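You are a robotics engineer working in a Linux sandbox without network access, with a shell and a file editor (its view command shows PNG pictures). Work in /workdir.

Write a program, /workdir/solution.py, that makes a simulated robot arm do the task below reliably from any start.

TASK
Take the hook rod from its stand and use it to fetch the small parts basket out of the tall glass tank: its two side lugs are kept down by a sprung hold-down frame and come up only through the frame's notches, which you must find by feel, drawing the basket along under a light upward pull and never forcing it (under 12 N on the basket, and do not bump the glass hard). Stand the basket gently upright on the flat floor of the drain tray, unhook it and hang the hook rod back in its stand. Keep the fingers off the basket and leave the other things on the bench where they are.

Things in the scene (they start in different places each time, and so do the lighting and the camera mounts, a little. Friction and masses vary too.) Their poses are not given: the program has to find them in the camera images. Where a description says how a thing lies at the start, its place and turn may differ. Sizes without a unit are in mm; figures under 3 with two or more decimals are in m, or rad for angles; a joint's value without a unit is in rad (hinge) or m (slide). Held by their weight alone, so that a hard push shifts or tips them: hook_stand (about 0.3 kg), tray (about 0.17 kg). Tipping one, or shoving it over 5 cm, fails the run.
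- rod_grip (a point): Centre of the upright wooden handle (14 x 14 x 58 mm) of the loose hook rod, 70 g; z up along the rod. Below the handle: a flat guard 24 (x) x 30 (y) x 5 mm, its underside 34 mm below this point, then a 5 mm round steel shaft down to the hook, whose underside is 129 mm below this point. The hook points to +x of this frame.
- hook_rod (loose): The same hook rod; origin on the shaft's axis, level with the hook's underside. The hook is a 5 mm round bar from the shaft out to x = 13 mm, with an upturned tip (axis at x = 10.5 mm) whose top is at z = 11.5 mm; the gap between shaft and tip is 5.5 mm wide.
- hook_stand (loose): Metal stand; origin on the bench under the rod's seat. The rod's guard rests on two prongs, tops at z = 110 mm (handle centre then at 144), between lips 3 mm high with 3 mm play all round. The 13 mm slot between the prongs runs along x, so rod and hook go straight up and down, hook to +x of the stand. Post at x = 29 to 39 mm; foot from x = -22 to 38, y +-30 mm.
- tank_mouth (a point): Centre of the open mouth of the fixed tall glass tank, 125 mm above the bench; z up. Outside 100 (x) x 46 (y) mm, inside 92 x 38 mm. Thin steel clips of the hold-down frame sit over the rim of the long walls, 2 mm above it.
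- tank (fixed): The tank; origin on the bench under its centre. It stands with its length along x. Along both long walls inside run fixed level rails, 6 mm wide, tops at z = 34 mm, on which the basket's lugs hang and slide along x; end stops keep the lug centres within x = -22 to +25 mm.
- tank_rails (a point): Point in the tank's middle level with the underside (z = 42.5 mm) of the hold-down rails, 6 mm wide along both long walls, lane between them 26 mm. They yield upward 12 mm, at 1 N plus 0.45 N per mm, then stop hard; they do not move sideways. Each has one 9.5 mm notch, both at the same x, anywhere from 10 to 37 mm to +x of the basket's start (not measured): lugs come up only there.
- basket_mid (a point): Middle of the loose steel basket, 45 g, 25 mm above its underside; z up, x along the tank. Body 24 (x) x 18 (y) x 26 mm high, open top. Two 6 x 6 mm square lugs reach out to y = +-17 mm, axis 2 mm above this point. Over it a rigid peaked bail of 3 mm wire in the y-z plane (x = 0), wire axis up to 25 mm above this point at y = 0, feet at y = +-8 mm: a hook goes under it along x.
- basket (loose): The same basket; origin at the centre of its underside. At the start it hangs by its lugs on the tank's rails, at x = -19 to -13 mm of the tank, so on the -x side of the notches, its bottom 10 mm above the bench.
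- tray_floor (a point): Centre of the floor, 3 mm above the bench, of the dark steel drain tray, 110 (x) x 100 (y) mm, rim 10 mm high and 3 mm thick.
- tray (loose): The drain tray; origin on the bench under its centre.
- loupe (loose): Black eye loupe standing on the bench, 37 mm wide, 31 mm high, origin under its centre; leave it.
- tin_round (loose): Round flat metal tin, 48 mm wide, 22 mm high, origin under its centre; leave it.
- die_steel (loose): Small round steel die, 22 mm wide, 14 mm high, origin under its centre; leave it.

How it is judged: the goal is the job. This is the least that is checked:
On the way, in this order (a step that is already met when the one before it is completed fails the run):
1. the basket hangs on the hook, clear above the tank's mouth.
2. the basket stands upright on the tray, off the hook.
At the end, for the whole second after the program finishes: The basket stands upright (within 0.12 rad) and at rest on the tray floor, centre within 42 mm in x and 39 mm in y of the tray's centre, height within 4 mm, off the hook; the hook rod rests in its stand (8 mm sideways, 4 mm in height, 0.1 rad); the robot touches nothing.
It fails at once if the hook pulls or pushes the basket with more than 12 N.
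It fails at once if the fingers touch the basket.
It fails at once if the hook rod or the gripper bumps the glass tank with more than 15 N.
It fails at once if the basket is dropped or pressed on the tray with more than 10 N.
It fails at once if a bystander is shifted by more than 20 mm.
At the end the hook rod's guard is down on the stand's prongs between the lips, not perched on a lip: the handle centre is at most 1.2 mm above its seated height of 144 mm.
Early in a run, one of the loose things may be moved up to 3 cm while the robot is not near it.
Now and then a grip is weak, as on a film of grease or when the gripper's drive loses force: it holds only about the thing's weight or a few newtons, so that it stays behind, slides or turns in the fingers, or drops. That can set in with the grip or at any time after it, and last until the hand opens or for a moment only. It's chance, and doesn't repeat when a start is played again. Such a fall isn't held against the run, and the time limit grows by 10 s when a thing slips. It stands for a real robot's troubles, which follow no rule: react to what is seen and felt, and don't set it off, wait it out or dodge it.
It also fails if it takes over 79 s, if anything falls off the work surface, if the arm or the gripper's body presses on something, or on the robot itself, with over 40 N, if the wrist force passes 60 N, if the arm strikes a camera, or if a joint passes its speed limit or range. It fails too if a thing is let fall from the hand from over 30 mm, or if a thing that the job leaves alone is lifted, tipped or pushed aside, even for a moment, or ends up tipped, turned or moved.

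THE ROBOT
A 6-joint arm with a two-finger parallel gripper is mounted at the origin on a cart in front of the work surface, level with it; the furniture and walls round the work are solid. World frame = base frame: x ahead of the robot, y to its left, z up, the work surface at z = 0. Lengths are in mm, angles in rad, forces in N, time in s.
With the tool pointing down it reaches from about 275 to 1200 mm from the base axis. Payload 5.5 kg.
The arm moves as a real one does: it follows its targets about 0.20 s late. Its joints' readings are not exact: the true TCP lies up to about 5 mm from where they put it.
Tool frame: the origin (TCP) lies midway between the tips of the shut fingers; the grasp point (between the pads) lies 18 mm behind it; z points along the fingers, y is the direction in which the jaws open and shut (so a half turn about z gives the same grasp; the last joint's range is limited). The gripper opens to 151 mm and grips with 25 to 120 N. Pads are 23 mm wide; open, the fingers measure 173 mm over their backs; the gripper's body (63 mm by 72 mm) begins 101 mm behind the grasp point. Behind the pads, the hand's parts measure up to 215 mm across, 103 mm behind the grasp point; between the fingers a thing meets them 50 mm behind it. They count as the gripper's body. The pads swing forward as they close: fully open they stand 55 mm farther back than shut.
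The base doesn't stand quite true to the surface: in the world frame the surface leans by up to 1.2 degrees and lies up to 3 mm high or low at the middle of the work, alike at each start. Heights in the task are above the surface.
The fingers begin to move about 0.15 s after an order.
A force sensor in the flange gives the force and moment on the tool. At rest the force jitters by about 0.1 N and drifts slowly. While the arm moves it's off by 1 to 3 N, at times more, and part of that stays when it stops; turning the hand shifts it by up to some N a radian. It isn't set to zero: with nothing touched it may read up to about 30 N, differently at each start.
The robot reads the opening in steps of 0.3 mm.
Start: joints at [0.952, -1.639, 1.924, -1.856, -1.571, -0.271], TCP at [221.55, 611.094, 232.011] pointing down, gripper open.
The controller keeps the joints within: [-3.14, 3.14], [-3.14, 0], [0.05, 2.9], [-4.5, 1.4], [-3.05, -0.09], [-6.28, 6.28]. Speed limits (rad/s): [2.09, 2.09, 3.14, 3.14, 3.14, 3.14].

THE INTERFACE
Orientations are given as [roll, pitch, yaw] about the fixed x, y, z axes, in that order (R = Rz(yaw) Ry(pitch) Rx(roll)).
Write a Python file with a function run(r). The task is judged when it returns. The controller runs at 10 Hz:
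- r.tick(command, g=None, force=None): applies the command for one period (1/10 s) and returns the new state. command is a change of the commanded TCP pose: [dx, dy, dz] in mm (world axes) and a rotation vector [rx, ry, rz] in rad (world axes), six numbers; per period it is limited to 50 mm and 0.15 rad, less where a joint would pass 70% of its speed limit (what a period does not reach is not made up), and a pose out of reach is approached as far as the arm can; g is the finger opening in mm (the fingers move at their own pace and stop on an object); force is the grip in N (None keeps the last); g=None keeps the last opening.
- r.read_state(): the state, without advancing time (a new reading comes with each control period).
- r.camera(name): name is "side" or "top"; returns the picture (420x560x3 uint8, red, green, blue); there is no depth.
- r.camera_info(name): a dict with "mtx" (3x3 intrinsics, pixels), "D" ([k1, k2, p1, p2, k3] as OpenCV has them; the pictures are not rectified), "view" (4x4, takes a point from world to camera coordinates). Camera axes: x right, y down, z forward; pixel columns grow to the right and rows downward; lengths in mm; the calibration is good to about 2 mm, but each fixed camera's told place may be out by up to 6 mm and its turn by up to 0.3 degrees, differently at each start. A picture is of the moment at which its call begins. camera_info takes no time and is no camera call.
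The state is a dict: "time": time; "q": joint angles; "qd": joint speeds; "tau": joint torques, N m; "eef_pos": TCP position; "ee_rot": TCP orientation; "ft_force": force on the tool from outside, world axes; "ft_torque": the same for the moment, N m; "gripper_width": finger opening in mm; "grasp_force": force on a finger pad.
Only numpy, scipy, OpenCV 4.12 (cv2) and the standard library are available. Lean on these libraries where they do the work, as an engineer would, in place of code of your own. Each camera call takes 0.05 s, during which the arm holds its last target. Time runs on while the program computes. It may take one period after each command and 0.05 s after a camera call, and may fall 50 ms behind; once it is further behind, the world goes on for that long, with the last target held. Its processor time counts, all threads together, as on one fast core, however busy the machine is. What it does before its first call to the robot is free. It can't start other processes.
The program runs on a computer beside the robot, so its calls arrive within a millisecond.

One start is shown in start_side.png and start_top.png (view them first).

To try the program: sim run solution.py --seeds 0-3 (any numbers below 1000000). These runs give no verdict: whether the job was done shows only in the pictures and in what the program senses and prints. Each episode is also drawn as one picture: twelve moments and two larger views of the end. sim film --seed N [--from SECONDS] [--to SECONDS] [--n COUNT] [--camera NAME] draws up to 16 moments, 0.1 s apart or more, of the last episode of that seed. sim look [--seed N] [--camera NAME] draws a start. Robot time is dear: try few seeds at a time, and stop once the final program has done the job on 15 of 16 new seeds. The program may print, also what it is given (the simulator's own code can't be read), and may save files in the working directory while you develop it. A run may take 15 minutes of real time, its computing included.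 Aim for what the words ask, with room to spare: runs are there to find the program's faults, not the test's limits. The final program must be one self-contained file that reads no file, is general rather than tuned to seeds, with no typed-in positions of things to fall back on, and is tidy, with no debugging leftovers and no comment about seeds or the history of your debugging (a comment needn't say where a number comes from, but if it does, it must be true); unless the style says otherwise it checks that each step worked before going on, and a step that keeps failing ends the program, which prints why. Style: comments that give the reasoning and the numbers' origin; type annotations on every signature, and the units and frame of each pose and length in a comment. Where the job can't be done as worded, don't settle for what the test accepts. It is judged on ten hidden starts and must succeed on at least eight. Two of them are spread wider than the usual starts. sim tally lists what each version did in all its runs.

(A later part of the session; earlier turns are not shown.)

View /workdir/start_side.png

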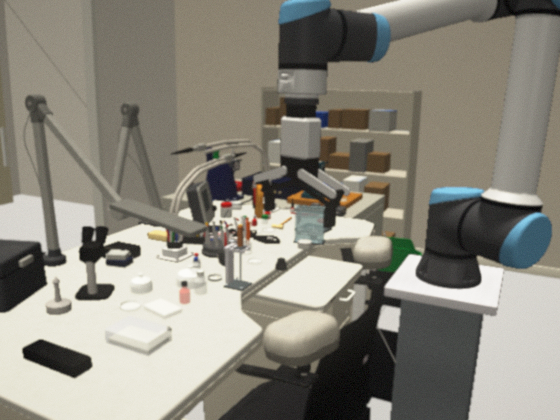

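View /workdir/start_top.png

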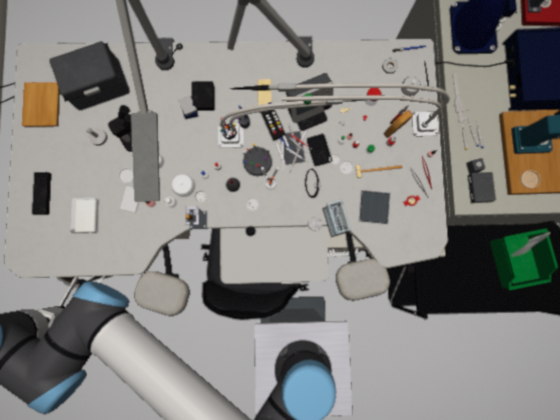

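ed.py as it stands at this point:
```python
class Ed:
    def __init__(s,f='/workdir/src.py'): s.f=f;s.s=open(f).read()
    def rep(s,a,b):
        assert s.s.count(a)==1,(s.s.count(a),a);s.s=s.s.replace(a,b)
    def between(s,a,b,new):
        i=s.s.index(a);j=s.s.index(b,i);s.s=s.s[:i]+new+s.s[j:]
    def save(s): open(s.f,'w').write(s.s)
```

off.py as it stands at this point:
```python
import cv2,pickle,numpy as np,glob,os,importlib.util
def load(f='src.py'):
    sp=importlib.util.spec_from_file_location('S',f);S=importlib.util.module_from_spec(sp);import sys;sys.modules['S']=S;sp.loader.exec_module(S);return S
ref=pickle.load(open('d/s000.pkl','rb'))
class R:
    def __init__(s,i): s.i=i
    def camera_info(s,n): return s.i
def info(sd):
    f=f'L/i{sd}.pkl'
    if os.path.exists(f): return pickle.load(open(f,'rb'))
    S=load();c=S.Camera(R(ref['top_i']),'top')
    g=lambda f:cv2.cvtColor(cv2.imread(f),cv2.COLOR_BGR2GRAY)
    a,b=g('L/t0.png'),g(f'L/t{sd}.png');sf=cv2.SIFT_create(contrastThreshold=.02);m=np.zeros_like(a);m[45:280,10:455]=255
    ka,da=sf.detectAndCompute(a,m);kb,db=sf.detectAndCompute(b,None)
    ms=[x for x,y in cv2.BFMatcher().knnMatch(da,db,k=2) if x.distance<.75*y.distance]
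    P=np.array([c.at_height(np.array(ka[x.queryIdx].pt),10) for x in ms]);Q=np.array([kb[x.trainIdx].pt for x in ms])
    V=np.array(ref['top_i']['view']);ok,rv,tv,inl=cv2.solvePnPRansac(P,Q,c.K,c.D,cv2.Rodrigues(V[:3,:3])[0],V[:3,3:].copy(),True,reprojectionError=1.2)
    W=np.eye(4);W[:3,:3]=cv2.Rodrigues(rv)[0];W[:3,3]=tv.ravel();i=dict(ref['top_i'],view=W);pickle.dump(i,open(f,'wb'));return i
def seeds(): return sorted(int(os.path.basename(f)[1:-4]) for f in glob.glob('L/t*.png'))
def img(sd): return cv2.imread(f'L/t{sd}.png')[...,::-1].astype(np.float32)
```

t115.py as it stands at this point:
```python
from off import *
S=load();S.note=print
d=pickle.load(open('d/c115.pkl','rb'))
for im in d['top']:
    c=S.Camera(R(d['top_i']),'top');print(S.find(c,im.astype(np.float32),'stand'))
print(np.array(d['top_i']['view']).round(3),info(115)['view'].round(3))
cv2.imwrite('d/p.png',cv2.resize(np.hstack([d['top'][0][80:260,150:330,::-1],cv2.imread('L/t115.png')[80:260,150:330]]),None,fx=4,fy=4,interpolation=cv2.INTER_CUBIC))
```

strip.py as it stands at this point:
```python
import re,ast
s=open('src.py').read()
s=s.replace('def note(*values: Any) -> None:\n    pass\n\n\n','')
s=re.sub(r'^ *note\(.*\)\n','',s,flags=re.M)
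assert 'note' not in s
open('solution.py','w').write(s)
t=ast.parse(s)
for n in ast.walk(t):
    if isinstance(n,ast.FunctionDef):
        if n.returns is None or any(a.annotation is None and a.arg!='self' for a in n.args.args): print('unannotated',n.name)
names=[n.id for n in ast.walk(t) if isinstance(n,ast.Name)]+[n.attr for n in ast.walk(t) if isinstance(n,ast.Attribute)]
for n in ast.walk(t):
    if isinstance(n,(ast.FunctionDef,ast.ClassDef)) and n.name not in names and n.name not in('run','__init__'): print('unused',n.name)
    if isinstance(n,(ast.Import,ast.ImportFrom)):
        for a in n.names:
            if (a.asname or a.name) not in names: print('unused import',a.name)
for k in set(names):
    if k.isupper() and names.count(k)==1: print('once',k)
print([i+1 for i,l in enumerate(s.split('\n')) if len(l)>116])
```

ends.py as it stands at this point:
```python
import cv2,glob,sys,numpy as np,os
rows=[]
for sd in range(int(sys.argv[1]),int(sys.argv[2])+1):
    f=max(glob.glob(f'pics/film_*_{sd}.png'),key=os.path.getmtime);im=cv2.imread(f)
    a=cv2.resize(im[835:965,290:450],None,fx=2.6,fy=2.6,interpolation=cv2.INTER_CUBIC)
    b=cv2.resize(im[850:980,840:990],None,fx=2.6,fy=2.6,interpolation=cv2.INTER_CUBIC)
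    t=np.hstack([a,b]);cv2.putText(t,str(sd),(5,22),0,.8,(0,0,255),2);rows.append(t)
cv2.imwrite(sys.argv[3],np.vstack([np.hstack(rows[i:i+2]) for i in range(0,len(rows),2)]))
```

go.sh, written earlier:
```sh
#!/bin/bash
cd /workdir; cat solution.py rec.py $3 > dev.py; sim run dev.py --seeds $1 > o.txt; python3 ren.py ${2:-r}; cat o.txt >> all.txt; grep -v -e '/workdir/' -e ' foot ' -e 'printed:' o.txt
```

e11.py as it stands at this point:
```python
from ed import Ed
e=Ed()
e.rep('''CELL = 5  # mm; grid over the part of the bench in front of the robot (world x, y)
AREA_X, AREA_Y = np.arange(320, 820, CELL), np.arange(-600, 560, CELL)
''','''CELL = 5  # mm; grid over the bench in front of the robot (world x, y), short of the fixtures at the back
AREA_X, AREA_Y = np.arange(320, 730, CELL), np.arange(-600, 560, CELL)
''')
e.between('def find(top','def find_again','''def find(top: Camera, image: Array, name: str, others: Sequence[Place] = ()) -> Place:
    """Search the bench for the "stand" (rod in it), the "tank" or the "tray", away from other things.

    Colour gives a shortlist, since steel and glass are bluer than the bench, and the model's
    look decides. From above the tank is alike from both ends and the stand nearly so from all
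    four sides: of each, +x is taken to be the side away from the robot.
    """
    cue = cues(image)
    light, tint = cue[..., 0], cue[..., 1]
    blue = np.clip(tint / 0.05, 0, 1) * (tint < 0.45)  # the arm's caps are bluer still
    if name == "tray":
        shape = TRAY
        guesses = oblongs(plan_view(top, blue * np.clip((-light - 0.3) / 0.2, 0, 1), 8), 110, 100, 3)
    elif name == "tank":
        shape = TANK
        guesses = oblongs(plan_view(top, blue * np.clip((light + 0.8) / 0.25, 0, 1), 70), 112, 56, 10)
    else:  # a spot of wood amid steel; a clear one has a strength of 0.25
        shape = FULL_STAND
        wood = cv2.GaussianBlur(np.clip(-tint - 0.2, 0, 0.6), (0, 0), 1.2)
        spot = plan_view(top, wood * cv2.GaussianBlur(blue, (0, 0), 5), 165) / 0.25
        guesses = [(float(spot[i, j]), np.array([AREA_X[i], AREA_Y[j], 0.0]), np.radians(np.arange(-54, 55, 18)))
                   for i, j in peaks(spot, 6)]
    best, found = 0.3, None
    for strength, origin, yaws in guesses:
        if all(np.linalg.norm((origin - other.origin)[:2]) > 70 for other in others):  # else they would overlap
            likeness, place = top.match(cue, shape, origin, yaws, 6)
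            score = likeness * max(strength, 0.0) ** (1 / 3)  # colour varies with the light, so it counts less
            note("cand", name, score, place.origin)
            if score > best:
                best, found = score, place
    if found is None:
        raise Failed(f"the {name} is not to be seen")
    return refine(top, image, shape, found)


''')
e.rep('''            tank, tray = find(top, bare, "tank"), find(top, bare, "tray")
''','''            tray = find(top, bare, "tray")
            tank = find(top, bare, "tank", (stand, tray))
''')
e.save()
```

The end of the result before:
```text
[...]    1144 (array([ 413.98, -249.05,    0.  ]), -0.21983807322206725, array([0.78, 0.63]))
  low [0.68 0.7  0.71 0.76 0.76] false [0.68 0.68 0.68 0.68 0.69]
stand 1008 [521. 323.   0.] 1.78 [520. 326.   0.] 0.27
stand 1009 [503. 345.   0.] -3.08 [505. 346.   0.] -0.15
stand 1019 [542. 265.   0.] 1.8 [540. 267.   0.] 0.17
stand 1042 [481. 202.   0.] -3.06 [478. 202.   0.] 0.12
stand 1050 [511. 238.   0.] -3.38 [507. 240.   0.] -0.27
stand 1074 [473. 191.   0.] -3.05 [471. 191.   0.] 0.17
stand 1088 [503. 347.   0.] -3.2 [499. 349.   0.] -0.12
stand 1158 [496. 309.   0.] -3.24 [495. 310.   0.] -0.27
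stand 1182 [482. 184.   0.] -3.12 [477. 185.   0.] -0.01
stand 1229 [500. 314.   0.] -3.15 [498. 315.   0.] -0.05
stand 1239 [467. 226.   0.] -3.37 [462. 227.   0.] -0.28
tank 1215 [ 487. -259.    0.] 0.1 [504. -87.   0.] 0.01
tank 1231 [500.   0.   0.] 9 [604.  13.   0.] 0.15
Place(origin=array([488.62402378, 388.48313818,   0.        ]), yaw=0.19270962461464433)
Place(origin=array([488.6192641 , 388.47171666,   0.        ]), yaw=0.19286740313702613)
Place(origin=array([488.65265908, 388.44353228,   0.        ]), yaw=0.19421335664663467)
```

```bash
cd /workdir && cat > e12.py <<'EOF'
from ed import Ed
e=Ed()
e.rep("likeness * max(strength, 0.0) ** (1 / 3)  #","likeness * np.sqrt(max(strength, 0.0))  #")
e.rep("best, found = 0.3, None","best, found = 0.25, None  # the things themselves score from about 0.3")
e.save()
EOF
python3 e12.py; cp det4.pkl det5.pkl; python3 det4.py; python3 - <<'EOF'
from off import *
a=pickle.load(open('det5.pkl','rb'));b=pickle.load(open('det4.pkl','rb'))
for n in('stand','tank','tray'):
    for s in a:
        if np.linalg.norm(a[s][n][0]-b[s][n][0])>1.5 or abs(a[s][n][1]-b[s][n][1])>.05:print('CHANGED',n,s,a[s][n][0].round(),b[s][n][0].round())
S=load();S.note=print
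for sd in(1005,1063):
    print(S.find(S.Camera(R(info(sd)),'top'),img(sd),'tray'))
for sd in (1160,1008,1091):
    print(S.find(S.Camera(R(info(sd)),'top'),img(sd),'tank',[S.Place(*b[sd][k][:2]) for k in('stand','tray')]))
EOF
```

```text
stand [[442.57 446.5  487.22 536.92 543.17]
 [127.6  146.31 276.46 389.68 403.61]
 [ -0.32  -0.3   -0.02   0.29   0.29]]
   115 (array([500.8 , 392.38,   0.  ]), 0.18020727064318975, array([0.38, 0.21]))
   1009 (array([505.26, 345.82,   0.  ]), -0.15051881941786277, array([0.47, 0.28]))
   1208 (array([491.46, 329.38,   0.  ]), 0.2645081844380827, array([0.44, 0.14]))
   1088 (array([498.67, 349.43,   0.  ]), -0.12494996148829642, array([0.47, 0.14]))
   1031 (array([462.66, 258.01,   0.  ]), 0.08684169364409844, array([0.51, 0.16]))
  low [0.38 0.44 0.44 0.47 0.47] false [0.34 0.34 0.34 0.38 0.42]
tank [[ 434.38  447.48  523.09  613.25  618.49]
 [-148.04 -132.22  -28.87   82.82   98.36]
 [  -0.41   -0.39   -0.      0.38    0.4 ]]
   1008 (array([ 469.08, -120.49,    0.  ]), -0.23998431871837017, array([0.46, 0.35]))
   1160 (array([ 457.95, -111.77,    0.  ]), 0.174211258246002, array([0.43, 0.31]))
   1091 (array([ 479.41, -131.37,    0.  ]), 0.05822000503007238, array([0.42, 0.31]))
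   1231 (array([604.46,  13.49,   0.  ]), 0.1492132159912554, array([0.49, 0.3 ]))
   1188 (array([545.51, -13.15,   0.  ]), -0.2008609978931155, array([0.46, 0.26]))
  low [0.32 0.34 0.41 0.42 0.43] false [0.35 0.36 0.37 0.38 0.39]
tray [[ 399.29  415.12  478.6   561.57  593.35]
 [-390.94 -357.11 -244.84 -125.04 -100.28]
 [  -1.37   -0.38   -0.05    0.37    0.44]]
   1005 (array([ 445.96, -243.05,    0.  ]), 0.232660333943593, array([0.69, 0.63]))
   1063 (array([ 441.03, -236.58,    0.  ]), 0.2888222270943238, array([0.68, 0.61]))
   1226 (array([ 437.98, -212.17,    0.  ]), -0.2736187723129096, array([0.79, 0.65]))
   1060 (array([ 420.86, -242.99,    0.  ]), -0.11465070447661735, array([0.74, 0.59]))
   1033 (array([ 435.18, -245.56,    0.  ]), 0.019620928108787735, array([0.79, 0.62]))
  low [0.59 0.68 0.69 0.74 0.76] false [0.65 0.65 0.65 0.65 0.66]
cand tray 0.6857587651344904 [ 445.0695125 -237.9251969    0.       ]
cand tray 0.6339982444065987 [713.98562065 140.06639478   0.        ]
cand tray 0.2772458400859072 [ 436.07380804 -581.24904879    0.        ]
Place(origin=array([ 445.95949083, -243.04780973,    0.        ]), yaw=0.232660333943593)
cand tray 0.6806944667011998 [ 436.59019963 -231.30725804    0.        ]
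cand tray 0.6140652120574617 [717.65236959 140.09635808   0.        ]
cand tray 0.34523499417078096 [389.40407157 296.47934827   0.        ]
Place(origin=array([ 441.02826022, -236.58269778,    0.        ]), yaw=0.2888222270943238)
cand tank 0.4254209419273087 [ 459.93978092 -106.50224902    0.        ]
cand tank 0.11516355880005194 [ 309.81191208 -101.50245346    0.        ]
cand tank 0.17632995277115485 [376.08836654 419.7199467    0.        ]
cand tank 0.2990486732658893 [425.32507536 304.37933353   0.        ]
cand tank 0.05054130963395072 [370.62894703 345.50878933   0.        ]
cand tank 0.11171002209973921 [ 341.15691641 -131.04674723    0.        ]
cand tank 0.31305640012034175 [378.44247955 466.80744881   0.        ]
cand tank 0.05752542487700814 [299.75015187 573.66966106   0.        ]
cand tank 0.18631029442719105 [340.23600707 464.4463351    0.        ]
Place(origin=array([ 457.95021966, -111.76886258,    0.        ]), yaw=0.174211258246002)
cand tank 0.4591598027155342 [ 473.5684835  -120.08949532    0.        ]
cand tank 0.21502012762930708 [413.0499323  428.99401001   0.        ]
cand tank 0.1054358119451415 [ 315.77178884 -118.19581293    0.        ]
cand tank 0.20958223662020367 [ 373.11391733 -176.4624284     0.        ]
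cand tank 0.3488630150364712 [370.83982913 485.12776518   0.        ]
cand tank 0.012667556000709642 [370.77053413 353.45506172   0.        ]
cand tank 0.16597501337145038 [471.21188991 342.60046305   0.        ]
cand tank -0.012182292702459713 [651.1133289  358.27504634   0.        ]
cand tank 0.2493542535155358 [341.18236514 479.8137954    0.        ]
Place(origin=array([ 469.07676378, -120.49040491,    0.        ]), yaw=-0.23998431871837017)
cand tank 0.07629666982686477 [ 313.20533318 -107.67031818    0.        ]
cand tank 0.1911746698743575 [372.78671168 424.3432044    0.        ]
cand tank 0.42119026027067563 [ 480. -130.    0.]
cand tank 0.30815403584318846 [372.95234048 480.03360408   0.        ]
cand tank 0.05416029185599559 [366.96074107 348.52154435   0.        ]
cand tank 0.0946499812929468 [413.10134277 333.92386421   0.        ]
cand tank 0.14263286156372565 [ 370.93481061 -136.31166769    0.        ]
cand tank 0.19543856201047186 [341.02359243 474.90053629   0.        ]
Place(origin=array([ 479.40802537, -131.37392509,    0.        ]), yaw=0.05822000503007238)
```

```bash
cd /workdir && sed -i 's/np.arange(320, 730, CELL), np.arange(-600, 560, CELL)/np.arange(320, 700, CELL), np.arange(-560, 520, CELL)/' src.py; cp det4.pkl det5.pkl; python3 det4.py; python3 - <<'EOF'
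from off import *
a=pickle.load(open('det5.pkl','rb'));b=pickle.load(open('det4.pkl','rb'))
for n in('stand','tank','tray'):
    for s in a:
        if np.linalg.norm(a[s][n][0]-b[s][n][0])>1.5 or abs(a[s][n][1]-b[s][n][1])>.05:print('CHANGED',n,s,a[s][n][0].round(),b[s][n][0].round())
for n in('stand','tank','tray'):
    for k in(0,1):
        o=sorted(b,key=lambda s:b[s][n][0][k]);print(n,'xy'[k],[(s,b[s][n][0][:2].round().tolist()) for s in o[:2]+o[-2:]])
EOF
python3 t115.py | grep Place
```

```text
stand [[442.57 446.5  487.22 536.92 543.17]
 [127.6  146.31 276.46 389.68 403.61]
 [ -0.32  -0.3   -0.02   0.29   0.29]]
   115 (array([500.8 , 392.38,   0.  ]), 0.18020727064318975, array([0.38, 0.21]))
   1208 (array([491.46, 329.38,   0.  ]), 0.2645081844380827, array([0.44, 0.14]))
   1088 (array([498.67, 349.43,   0.  ]), -0.12494996148829642, array([0.47, 0.14]))
   1009 (array([505.26, 345.82,   0.  ]), -0.15051881941786277, array([0.47, 0.13]))
   1031 (array([462.66, 258.01,   0.  ]), 0.08684169364409844, array([0.51, 0.16]))
  low [0.38 0.44 0.44 0.47 0.47] false [0.34 0.34 0.34 0.38 0.42]
tank [[ 434.38  447.48  523.09  613.25  618.49]
 [-148.04 -132.22  -28.87   82.82   98.36]
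 [  -0.41   -0.39   -0.      0.38    0.4 ]]
   1160 (array([ 457.95, -111.77,    0.  ]), 0.174211258246002, array([0.43, 0.31]))
   1008 (array([ 469.08, -120.49,    0.  ]), -0.23998431871837017, array([0.46, 0.3 ]))
   1072 (array([568.29, -23.05,   0.  ]), 0.23021100210394868, array([0.41, 0.22]))
   1231 (array([604.46,  13.49,   0.  ]), 0.1492132159912554, array([0.49, 0.3 ]))
   1091 (array([ 479.41, -131.37,    0.  ]), 0.05822000503007238, array([0.42, 0.22]))
  low [0.32 0.34 0.41 0.42 0.43] false [0.35 0.36 0.37 0.38 0.39]
tray [[ 399.29  415.12  478.6   561.57  593.35]
 [-390.94 -357.11 -244.84 -125.04 -100.28]
 [  -1.37   -0.38   -0.05    0.37    0.44]]
   1063 (array([ 441.03, -236.58,    0.  ]), 0.2888222270943238, array([0.68, 0.35]))
   1226 (array([ 437.98, -212.17,    0.  ]), -0.2736187723129096, array([0.79, 0.39]))
   1060 (array([ 420.86, -242.99,    0.  ]), -0.11465070447661735, array([0.74, 0.33]))
   1152 (array([ 464.34, -245.77,    0.  ]), -0.09138769963181277, array([0.82, 0.39]))
   1005 (array([ 445.96, -243.05,    0.  ]), 0.232660333943593, array([0.69, 0.26]))
  low [0.59 0.68 0.69 0.74 0.76] false [0.39 0.41 0.42 0.42 0.46]
stand x [(1228, [443.0, 170.0]), (1077, [445.0, 139.0]), (1019, [540.0, 267.0]), (1172, [543.0, 280.0])]
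stand y [(1176, [449.0, 128.0]), (1213, [446.0, 136.0]), (1220, [489.0, 401.0]), (1040, [490.0, 404.0])]
tank x [(1084, [434.0, -124.0]), (1057, [441.0, -110.0]), (1089, [618.0, 3.0]), (1043, [618.0, -1.0])]
tank y [(1128, [447.0, -148.0]), (1239, [573.0, -146.0]), (110, [486.0, 97.0]), (1026, [470.0, 98.0])]
tray x [(1172, [399.0, -333.0]), (109, [402.0, -233.0]), (1094, [565.0, -286.0]), (1199, [593.0, -101.0])]
tray y [(1193, [445.0, -391.0]), (1119, [456.0, -376.0]), (1199, [593.0, -101.0]), (1029, [495.0, -100.0])]
Place(origin=array([488.62402378, 388.48313818,   0.        ]), yaw=0.19270962461464433)
Place(origin=array([488.6192641 , 388.47171666,   0.        ]), yaw=0.19286740313702613)
Place(origin=array([488.65265908, 388.44353228,   0.        ]), yaw=0.19421335664663467)
```

```bash
cd /workdir && sed -i '/note("cand"/d' src.py && ./go.sh 115,1009,1084,1040,1172,1199 h | cut -c1-150
```

```text
seed 115: ran (55.38 s, 0.72 s of it while the program computed)
  peaks (forces smoothed over 0.04 s; joint_speed as a share of its limit): {'wrist_N': 7.73, 'joint_speed': 0.43}
    2.6 top 0.9 [2.79 2.25]
    2.6 again 0.77
    4.2 side 0.92 [ 0.69 -0.54]
    4.3 stand side 0.95 -0.73 0.96
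    4.3 places [491.81 392.41  -0.73] 0.19 [544.   -89.32   0.  ] -0.26 [ 548.39 -272.14    0.  ] -0.18
    6.3 foot0 -11.75
    7.0 sag -0.5
    8.6 sag -0.5
    11.8 sag 0.0
    14.6 rim 3.43
    20.2 lane -1.77 22.74
    20.8 sag 0.25
    25.6 pull [-15.74   0.07  56.18] 3.44
    30.0 notch [ 1.266e+01 -1.000e-02  5.633e+01]
    30.1 sag -0.5
    31.4 sag 0.0
    33.3 sag -1.0
    33.4 basket 36.07
    35.1 again 0.98
    35.1 again 0.8
    35.1 stand moved [-0.38 -0.58  0.  ] 0.01 [ 529.35 -288.18    4.4 ] -0.18
    36.5 sag 0.0
    37.3 sag 1.0
    39.6 sag 0.25
    42.7 on tray 27.48
    46.0 sag -0.75
    46.8 sag -0.25
    48.5 sag 0.0
    49.6 sag 0.0
    52.1 sag -0.25
    52.1 seat False 0.56
    53.1 left -11.0 0.5
    done: the basket is on the tray and the rod in its stand
    lowgrip []
    END t=54.1
seed 1009: ran (57.22 s, 1.07 s of it while the program computed)
  peaks (forces smoothed over 0.04 s; joint_speed as a share of its limit): {'wrist_N': 8.88, 'joint_speed': 0.37}
    2.9 top 0.89 [4.07 0.56]
    2.9 again 0.77
    4.5 side 0.96 [-1.29  2.41]
    4.6 stand side -0.67 -0.44 0.96
    4.6 places [ 4.7675e+02  3.3017e+02 -4.4000e-01] -0.14 [559.9  -32.79   0.  ] -0.37 [ 430.84 -301.1     0.  ] 0.39
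    6.6 foot0 -13.25
    7.3 sag -0.25
    8.9 sag -0.75
    12.0 sag -0.75
    14.9 rim 2.98
    20.9 lane 1.41 22.74
    21.5 sag 0.5
    26.3 pull [-15.81   0.    56.11] 3.32
    31.2 notch [1.611e+01 2.000e-02 5.629e+01]
    31.3 sag 1.5
    32.6 sag 0.5
    34.5 sag 0.25
    34.6 basket 48.07
    36.9 again 0.94
    37.0 again 0.66
    37.0 stand moved [0.36 0.02 0.  ] 0.01 [ 419.8  -324.88    4.9 ] 0.39
    38.4 sag 1.5
    39.2 sag 0.0
    41.5 sag 0.25
    44.6 on tray 38.4
    47.8 sag -0.25
    48.6 sag -0.5
    50.3 sag -0.5
    51.4 sag 0.25
    53.9 sag 0.25
    53.9 seat False 0.57
    54.9 left -12.75 0.5
    done: the basket is on the tray and the rod in its stand
    lowgrip []
    END t=55.9
seed 1084: ran (55.85 s, 1.6 s of it while the program computed)
  peaks (forces smoothed over 0.04 s; joint_speed as a share of its limit): {'wrist_N': 8.44, 'joint_speed': 0.32}
    3.5 top 0.9 [2.85 1.56]
    3.5 again 0.95
    5.4 side 0.94 [-6.26 -4.4 ]
    5.5 stand side -1.2 -0.48 0.96
    5.5 places [ 5.3031e+02  2.7718e+02 -4.8000e-01] -0.28 [ 428.65 -119.61    0.  ] 0.24 [ 505.74 -217.37    0.  ] 0.38
    7.5 foot0 -11.75
    8.2 sag 0.5
    9.8 sag -0.25
    12.3 sag -0.25
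    15.4 rim 2.25
    21.1 lane 0.23 21.97
    21.7 sag -0.75
    26.5 pull [-15.64   0.21  56.19] 3.21
    31.0 notch [13.32  0.15 56.26]
    31.1 sag -1.0
    32.4 sag -1.5
    34.3 sag -0.75
    34.4 basket 40.66
    35.8 again 0.85
    36.0 again 0.95
    36.0 stand moved [0.66 0.13 0.  ] 0.0 [ 486.27 -237.49    2.55] 0.38
    37.4 sag -0.25
    38.2 sag 0.25
    40.5 sag -0.25
    43.8 on tray 30.54
    46.5 sag -0.5
    47.2 sag 0.0
    49.0 sag 0.0
    50.0 sag 0.5
    52.5 sag 0.25
    52.5 seat False 0.61
    53.5 left -11.5 0.0
    done: the basket is on the tray and the rod in its stand
    lowgrip []
    END t=54.5
seed 1040: ran (57.22 s, 1.07 s of it while the program computed)
  peaks (forces smoothed over 0.04 s; joint_speed as a share of its limit): {'wrist_N': 8.84, 'joint_speed': 0.43}
    2.8 top 0.91 [ 0.91 -1.43]
    2.9 again 0.81
    4.5 side 0.93 [-0.16 -0.68]
    4.6 stand side 0.67 0.21 0.98
    4.6 places [4.8177e+02 4.0602e+02 2.1000e-01] 0.12 [455.73 -24.06   0.  ] -0.08 [ 412.09 -292.74    0.  ] 0.19
    6.6 foot0 -13.5
    7.3 sag 0.0
    8.9 sag -0.25
    11.9 sag 0.0
    14.9 rim 2.58
    20.2 lane -4.18 22.74
    20.8 sag 1.0
    25.6 pull [-15.74   0.09  56.21] 3.18
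    31.3 notch [2.168e+01 2.000e-02 5.632e+01]
    31.4 sag -0.25
    32.7 sag 0.0
    34.6 sag 0.0
    34.7 basket 31.51
    36.8 again 0.94
    36.9 again 0.85
    36.9 stand moved [-0.41 -0.51  0.  ] 0.01 [ 432.78 -298.74    4.84] 0.19
    38.3 sag 0.75
    39.1 sag -2.25
    41.4 sag -0.75
    44.5 on tray 25.15
    47.8 sag -0.25
    48.6 sag -0.5
    50.3 sag 0.0
    51.4 sag -0.5
    53.9 sag 0.0
    53.9 seat False 0.63
    54.9 left -12.75 -0.25
    done: the basket is on the tray and the rod in its stand
    lowgrip []
    END t=55.9
seed 1172: ran (56.91 s, 1.06 s of it while the program computed)
  peaks (forces smoothed over 0.04 s; joint_speed as a share of its limit): {'wrist_N': 8.63, 'joint_speed': 0.34}
    3.2 top 0.9 [1.8  4.55]
    3.3 again 0.93
    4.9 side 0.96 [-2.42 -0.05]
    5.0 stand side -0.2 -0.13 0.97
    5.0 places [ 5.3342e+02  2.7476e+02 -1.3000e-01] -0.29 [452.59 -56.42   0.  ] -0.04 [ 400.43 -323.8     0.  ] 0.28
    7.0 foot0 -13.75
    7.7 sag -0.25
    9.3 sag 0.0
    12.0 sag 0.5
    15.1 rim 2.15
    20.9 lane -0.15 22.73
    21.5 sag -0.25
    26.3 pull [-15.71   0.1   56.2 ] 3.3
    31.2 notch [1.611e+01 3.000e-02 5.633e+01]
    31.3 sag -0.25
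    32.6 sag -0.75
    34.5 sag 0.25
    34.6 basket 42.59
    36.7 again 0.98
    36.8 again 0.93
    36.9 stand moved [0.13 0.04 0.  ] 0.0 [ 422.99 -333.69    4.27] 0.27
    38.3 sag -0.5
    39.1 sag -1.0
    41.4 sag -1.5
    44.5 on tray 51.95
    47.5 sag -0.25
    48.3 sag 0.0
    50.0 sag 0.25
    51.1 sag 0.25
    53.6 sag 0.5
    53.6 seat False 0.64
    54.6 left -13.0 0.25
    done: the basket is on the tray and the rod in its stand
    lowgrip []
    END t=55.6
seed 1199: ran (55.55 s, 0.4 s of it while the program computed)
  peaks (forces smoothed over 0.04 s; joint_speed as a share of its limit): {'wrist_N': 8.98, 'joint_speed': 0.41}
    2.7 top 0.9 [ 7.99 -2.06]
    2.7 again 0.95
    4.3 side 0.94 [4.19 8.98]
    4.4 stand side -1.53 0.56 0.97
    4.4 places [527.25 261.33   0.56] 0.3 [438.83 -85.89   0.  ] 0.18 [587.83 -97.33   0.  ] -0.37
    6.4 foot0 -13.75
    7.1 sag -0.5
    8.7 sag -0.75
    11.7 sag -0.5
    14.8 rim 2.15
    20.3 lane -2.56 22.72
    20.9 sag -1.0
    25.7 pull [-15.68   0.18  56.2 ] 3.43
    30.5 notch [15.35  0.1  56.26]
    30.6 sag -1.0
    31.9 sag -1.0
    33.8 sag -1.5
    33.9 basket 20.12
    35.4 again 0.64
    35.5 again 0.97
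    35.5 stand moved [0.75 0.48 0.  ] 0.0 [606.15 -94.55   2.83] -0.38
    36.9 sag -1.0
    37.7 sag -0.75
    40.0 sag 0.0
    43.1 on tray 31.52
    46.1 sag -1.5
    47.0 sag -0.5
    48.6 sag -0.5
    49.8 sag -0.5
    52.2 sag -1.0
    52.2 seat False 0.61
    53.2 left -13.0 -0.25
    done: the basket is on the tray and the rod in its stand
    lowgrip []
    END t=54.2
6 run
```

```bash
cd /workdir && python3 strip.py && sed -n '/^def find(top/,/^def find_again/p' solution.py && sim run solution.py --seeds 300-307 | tee w1.txt | grep -v drawn
```

```text
unused import annotations
once INTER_AREA
once INTER_LINEAR
once TM_CCOEFF_NORMED
once INPAINT_TELEA
once LINE_8
[]
def find(top: Camera, image: Array, name: str, others: Sequence[Place] = ()) -> Place:
    """Search the bench for the "stand" (rod in it), the "tank" or the "tray", away from other things.

    Colour gives a shortlist, since steel and glass are bluer than the bench, and the model's
    look decides. From above the tank is alike from both ends and the stand nearly so from all
    four sides: of each, +x is taken to be the side away from the robot.
    """
    cue = cues(image)
    light, tint = cue[..., 0], cue[..., 1]
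    blue = np.clip(tint / 0.05, 0, 1) * (tint < 0.45)  # the arm's caps are bluer still
    if name == "tray":
        shape = TRAY
        guesses = oblongs(plan_view(top, blue * np.clip((-light - 0.3) / 0.2, 0, 1), 8), 110, 100, 3)
    elif name == "tank":
        shape = TANK
        guesses = oblongs(plan_view(top, blue * np.clip((light + 0.8) / 0.25, 0, 1), 70), 112, 56, 10)
    else:  # a spot of wood amid steel; a clear one has a strength of 0.25
        shape = FULL_STAND
        wood = cv2.GaussianBlur(np.clip(-tint - 0.2, 0, 0.6), (0, 0), 1.2)
        spot = plan_view(top, wood * cv2.GaussianBlur(blue, (0, 0), 5), 165) / 0.25
        guesses = [(float(spot[i, j]), np.array([AREA_X[i], AREA_Y[j], 0.0]), np.radians(np.arange(-54, 55, 18)))
                   for i, j in peaks(spot, 6)]
    best, found = 0.25, None  # the things themselves score from about 0.3
    for strength, origin, yaws in guesses:
        if all(np.linalg.norm((origin - other.origin)[:2]) > 70 for other in others):  # else they would overlap
            likeness, place = top.match(cue, shape, origin, yaws, 6)
            score = likeness * np.sqrt(max(strength, 0.0))  # colour varies with the light, so it counts less
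            if score > best:
                best, found = score, place
    if found is None:
        raise Failed(f"the {name} is not to be seen")
    return refine(top, image, shape, found)


def find_again(top: Camera, image: Array, shape: Shape, last: Place) -> Optional[Place]:
seed 300: ran (56.66 s, 0.81 s of it while the program computed)
  peaks (forces smoothed over 0.04 s; joint_speed as a share of its limit): {'wrist_N': 8.44, 'joint_speed': 0.47}
  printed:
    done: the basket is on the tray and the rod in its stand
seed 301: ran (57.81 s, 1.26 s of it while the program computed)
  peaks (forces smoothed over 0.04 s; joint_speed as a share of its limit): {'wrist_N': 8.52, 'joint_speed': 0.42}
  printed:
    done: the basket is on the tray and the rod in its stand
seed 302: ran (55.71 s, 1.56 s of it while the program computed)
  peaks (forces smoothed over 0.04 s; joint_speed as a share of its limit): {'wrist_N': 8.74, 'joint_speed': 0.39}
  printed:
    done: the basket is on the tray and the rod in its stand
seed 303: ran (58.43 s, 1.68 s of it while the program computed)
  peaks (forces smoothed over 0.04 s; joint_speed as a share of its limit): {'wrist_N': 8.86, 'joint_speed': 0.45}
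  printed:
    done: the basket is on the tray and the rod in its stand
seed 304: ran (55.39 s, 0.54 s of it while the program computed)
  peaks (forces smoothed over 0.04 s; joint_speed as a share of its limit): {'wrist_N': 8.56, 'joint_speed': 0.41}
  printed:
    done: the basket is on the tray and the rod in its stand
seed 305: ran (55.28 s, 0.83 s of it while the program computed)
  peaks (forces smoothed over 0.04 s; joint_speed as a share of its limit): {'wrist_N': 9.67, 'joint_speed': 0.41}
  printed:
    done: the basket is on the tray and the rod in its stand
seed 306: ran (55.03 s, 0.97 s of it while the program computed)
  peaks (forces smoothed over 0.04 s; joint_speed as a share of its limit): {'wrist_N': 9.14, 'joint_speed': 0.46}
  printed:
    done: the basket is on the tray and the rod in its stand
seed 307: ran (56.47 s, 1.37 s of it while the program computed)
  peaks (forces smoothed over 0.04 s; joint_speed as a share of its limit): {'wrist_N': 8.79, 'joint_speed': 0.49}
  printed:
    the rod slid 2 mm in the fingers
    done: the basket is on the tray and the rod in its stand
8 run
```

```bash
cd /workdir && sim run solution.py --seeds 308-315 | tee w2.txt | grep -v drawn; python3 ends.py 300 307 d/e1.png; python3 ends.py 308 315 d/e2.png; sim tally | tail -4
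```

```text
seed 308: ran (58.24 s, 0.99 s of it while the program computed)
  peaks (forces smoothed over 0.04 s; joint_speed as a share of its limit): {'wrist_N': 8.79, 'joint_speed': 0.39}
  printed:
    the fingers press too weakly: gripping again
    done: the basket is on the tray and the rod in its stand
seed 309: ran (62.55 s, 0.7 s of it while the program computed)
  peaks (forces smoothed over 0.04 s; joint_speed as a share of its limit): {'wrist_N': 9.22, 'joint_speed': 0.37}
  printed:
    the fingers lost their force: putting the rod back to grip again
    done: the basket is on the tray and the rod in its stand
seed 310: ran (56.28 s, 1.03 s of it while the program computed)
  peaks (forces smoothed over 0.04 s; joint_speed as a share of its limit): {'wrist_N': 8.63, 'joint_speed': 0.39}
  printed:
    done: the basket is on the tray and the rod in its stand
seed 311: ran (55.22 s, 0.67 s of it while the program computed)
  peaks (forces smoothed over 0.04 s; joint_speed as a share of its limit): {'wrist_N': 9.35, 'joint_speed': 0.47}
  printed:
    done: the basket is on the tray and the rod in its stand
seed 312: ran (55.44 s, 0.69 s of it while the program computed)
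  peaks (forces smoothed over 0.04 s; joint_speed as a share of its limit): {'wrist_N': 8.7, 'joint_speed': 0.33}
  printed:
    done: the basket is on the tray and the rod in its stand
seed 313: ran (55.85 s, 0.5 s of it while the program computed)
  peaks (forces smoothed over 0.04 s; joint_speed as a share of its limit): {'wrist_N': 8.58, 'joint_speed': 0.41}
  printed:
    done: the basket is on the tray and the rod in its stand
seed 314: ran (57.03 s, 0.88 s of it while the program computed)
  peaks (forces smoothed over 0.04 s; joint_speed as a share of its limit): {'wrist_N': 9.83, 'joint_speed': 0.49}
  printed:
    done: the basket is on the tray and the rod in its stand
seed 315: ran (56.41 s, 0.56 s of it while the program computed)
  peaks (forces smoothed over 0.04 s; joint_speed as a share of its limit): {'wrist_N': 9.44, 'joint_speed': 0.39}
  printed:
    done: the basket is on the tray and the rod in its stand
8 run
version 13, solution.py: 16 runs, on seeds 100-115; peak wrist force 66 N, highest fall 1 mm, largest shift of a thing to be left alone 0 mm
version 14, cap2.py: 1 runs, on seeds 115; peak wrist force 0 N, highest fall 0 mm, largest shift of a thing to be left alone 0 mm
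version 15, dev.py: 6 runs, on seeds 115,1009,1040,1084,1172,1199; peak wrist force 9 N, highest fall 1 mm, largest shift of a thing to be left alone 0 mm
version 16, solution.py as it stands: 16 runs, on seeds 300-315; peak wrist force 10 N, highest fall 1 mm, largest shift of a thing to be left alone 0 mm
```

View /workdir/d/e1.png

View /workdir/d/e2.png

```bash
cd /workdir && grep -n -i -E 'seed|debug|open\(|pickle|note' solution.py; grep -n -E '^(import|from)' solution.py
```

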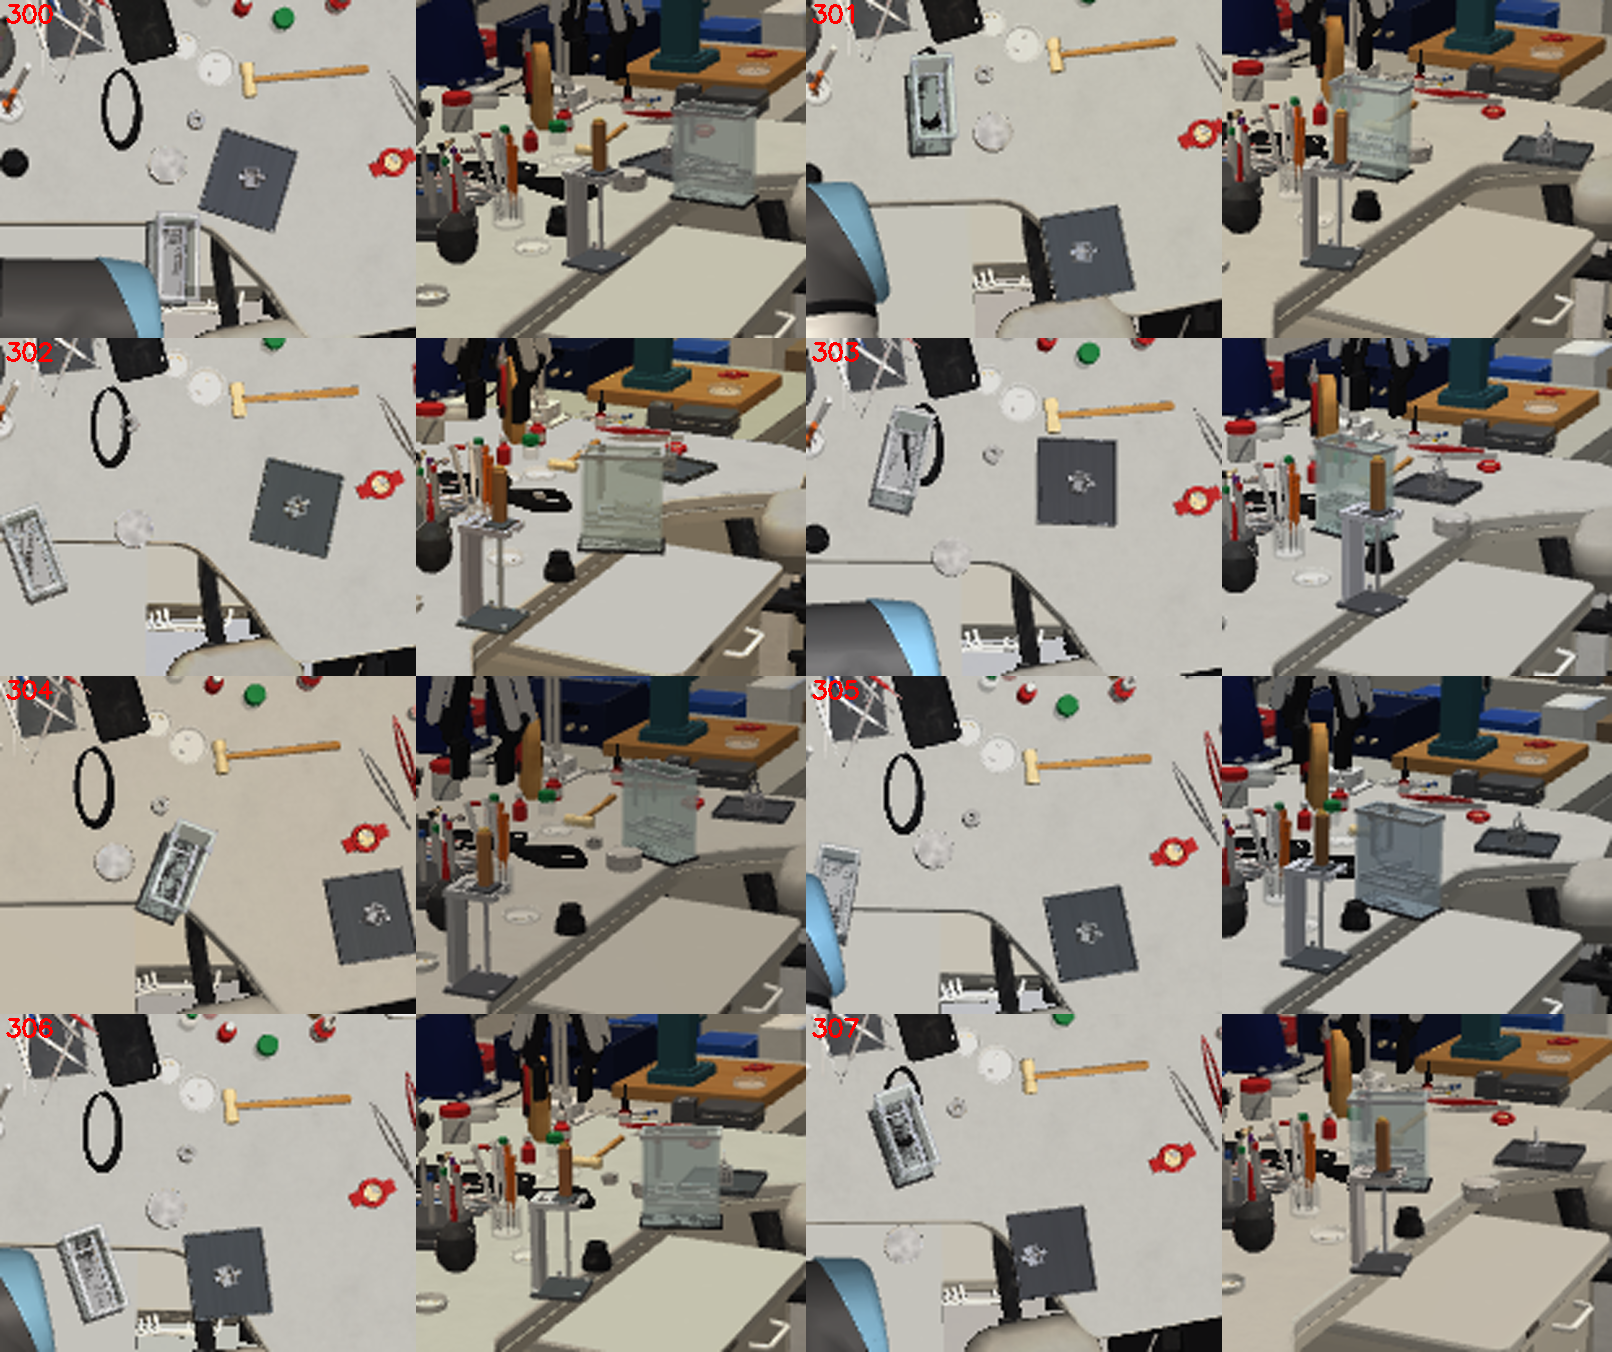

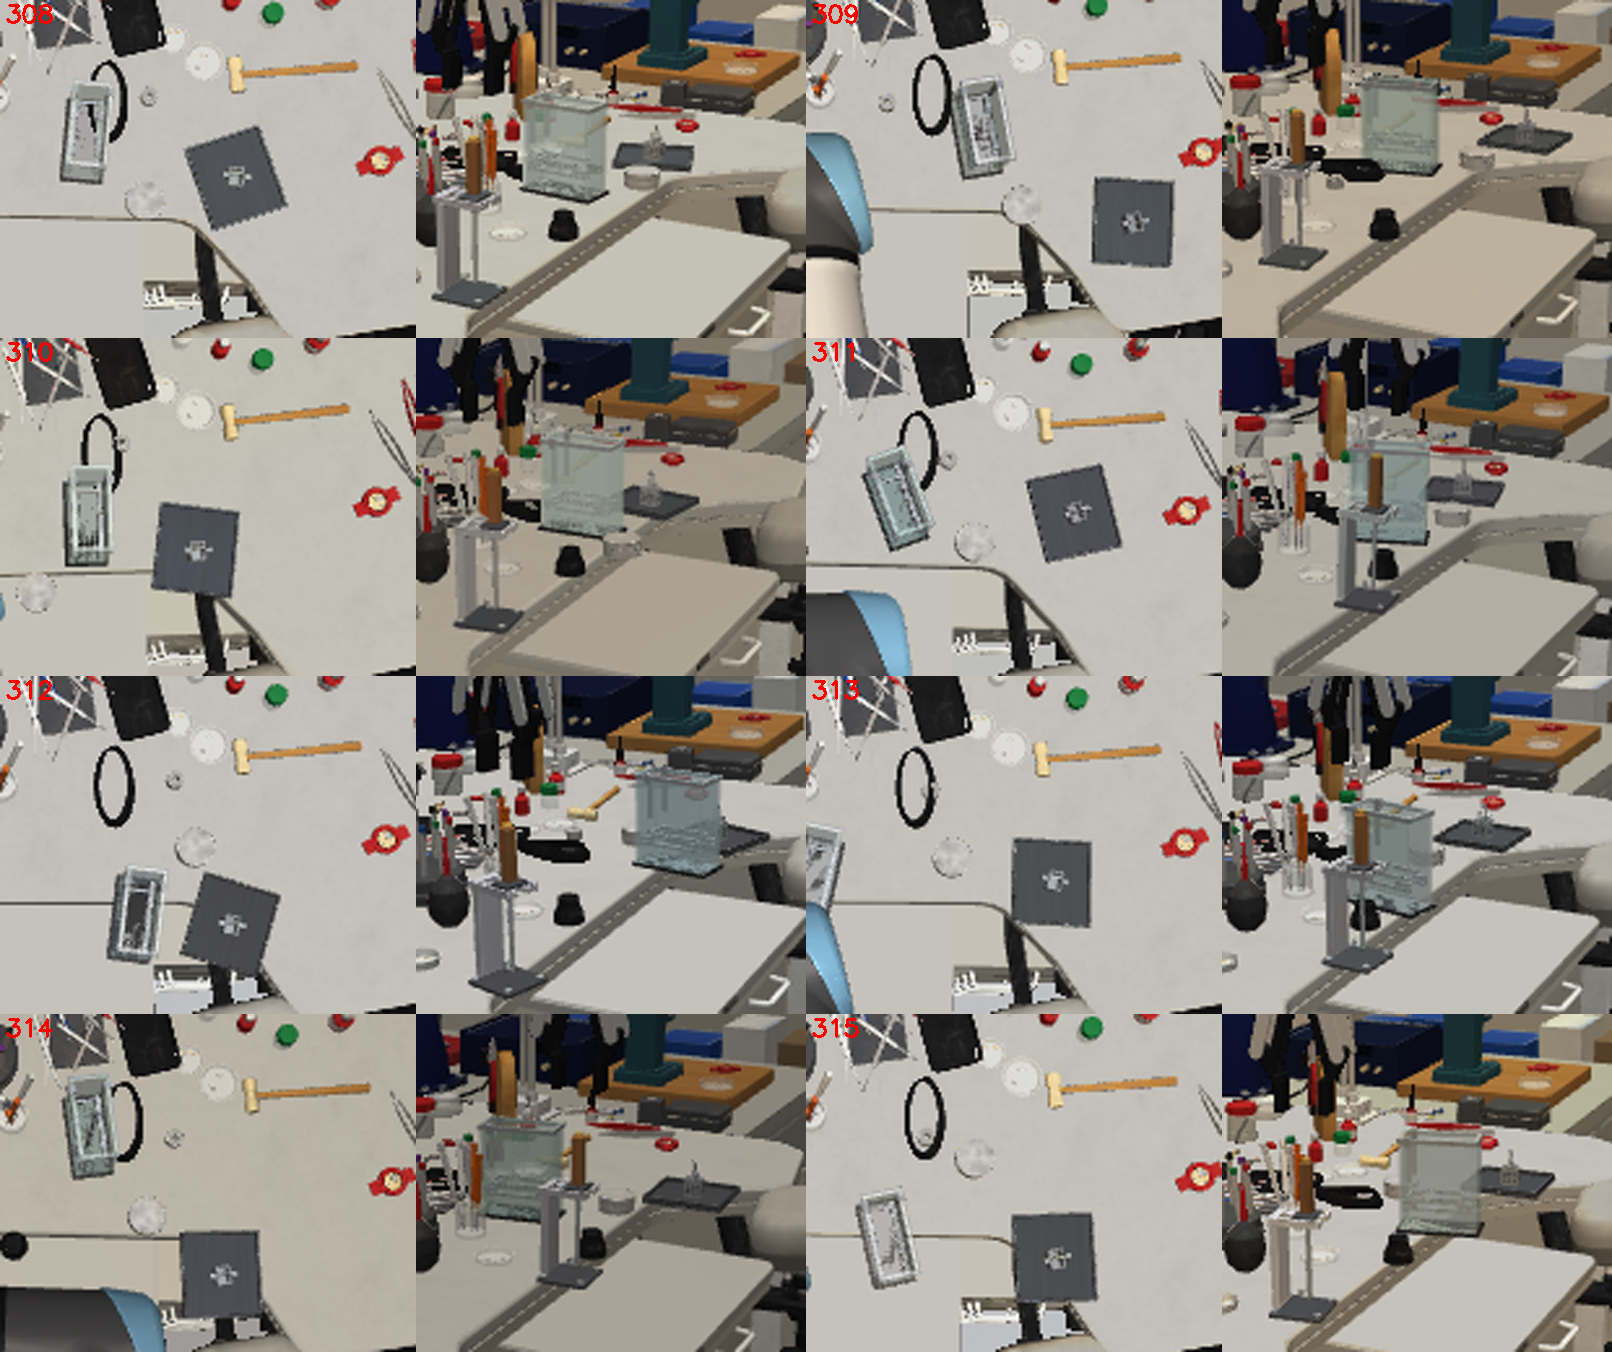

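```text
9:from __future__ import annotations
11:from typing import Any, Callable, NamedTuple, Optional, Sequence
13:import cv2
14:import numpy as np
15:from scipy.ndimage import gaussian_filter1d
16:from scipy.signal import find_peaks
17:from scipy.spatial.transform import Rotation
```

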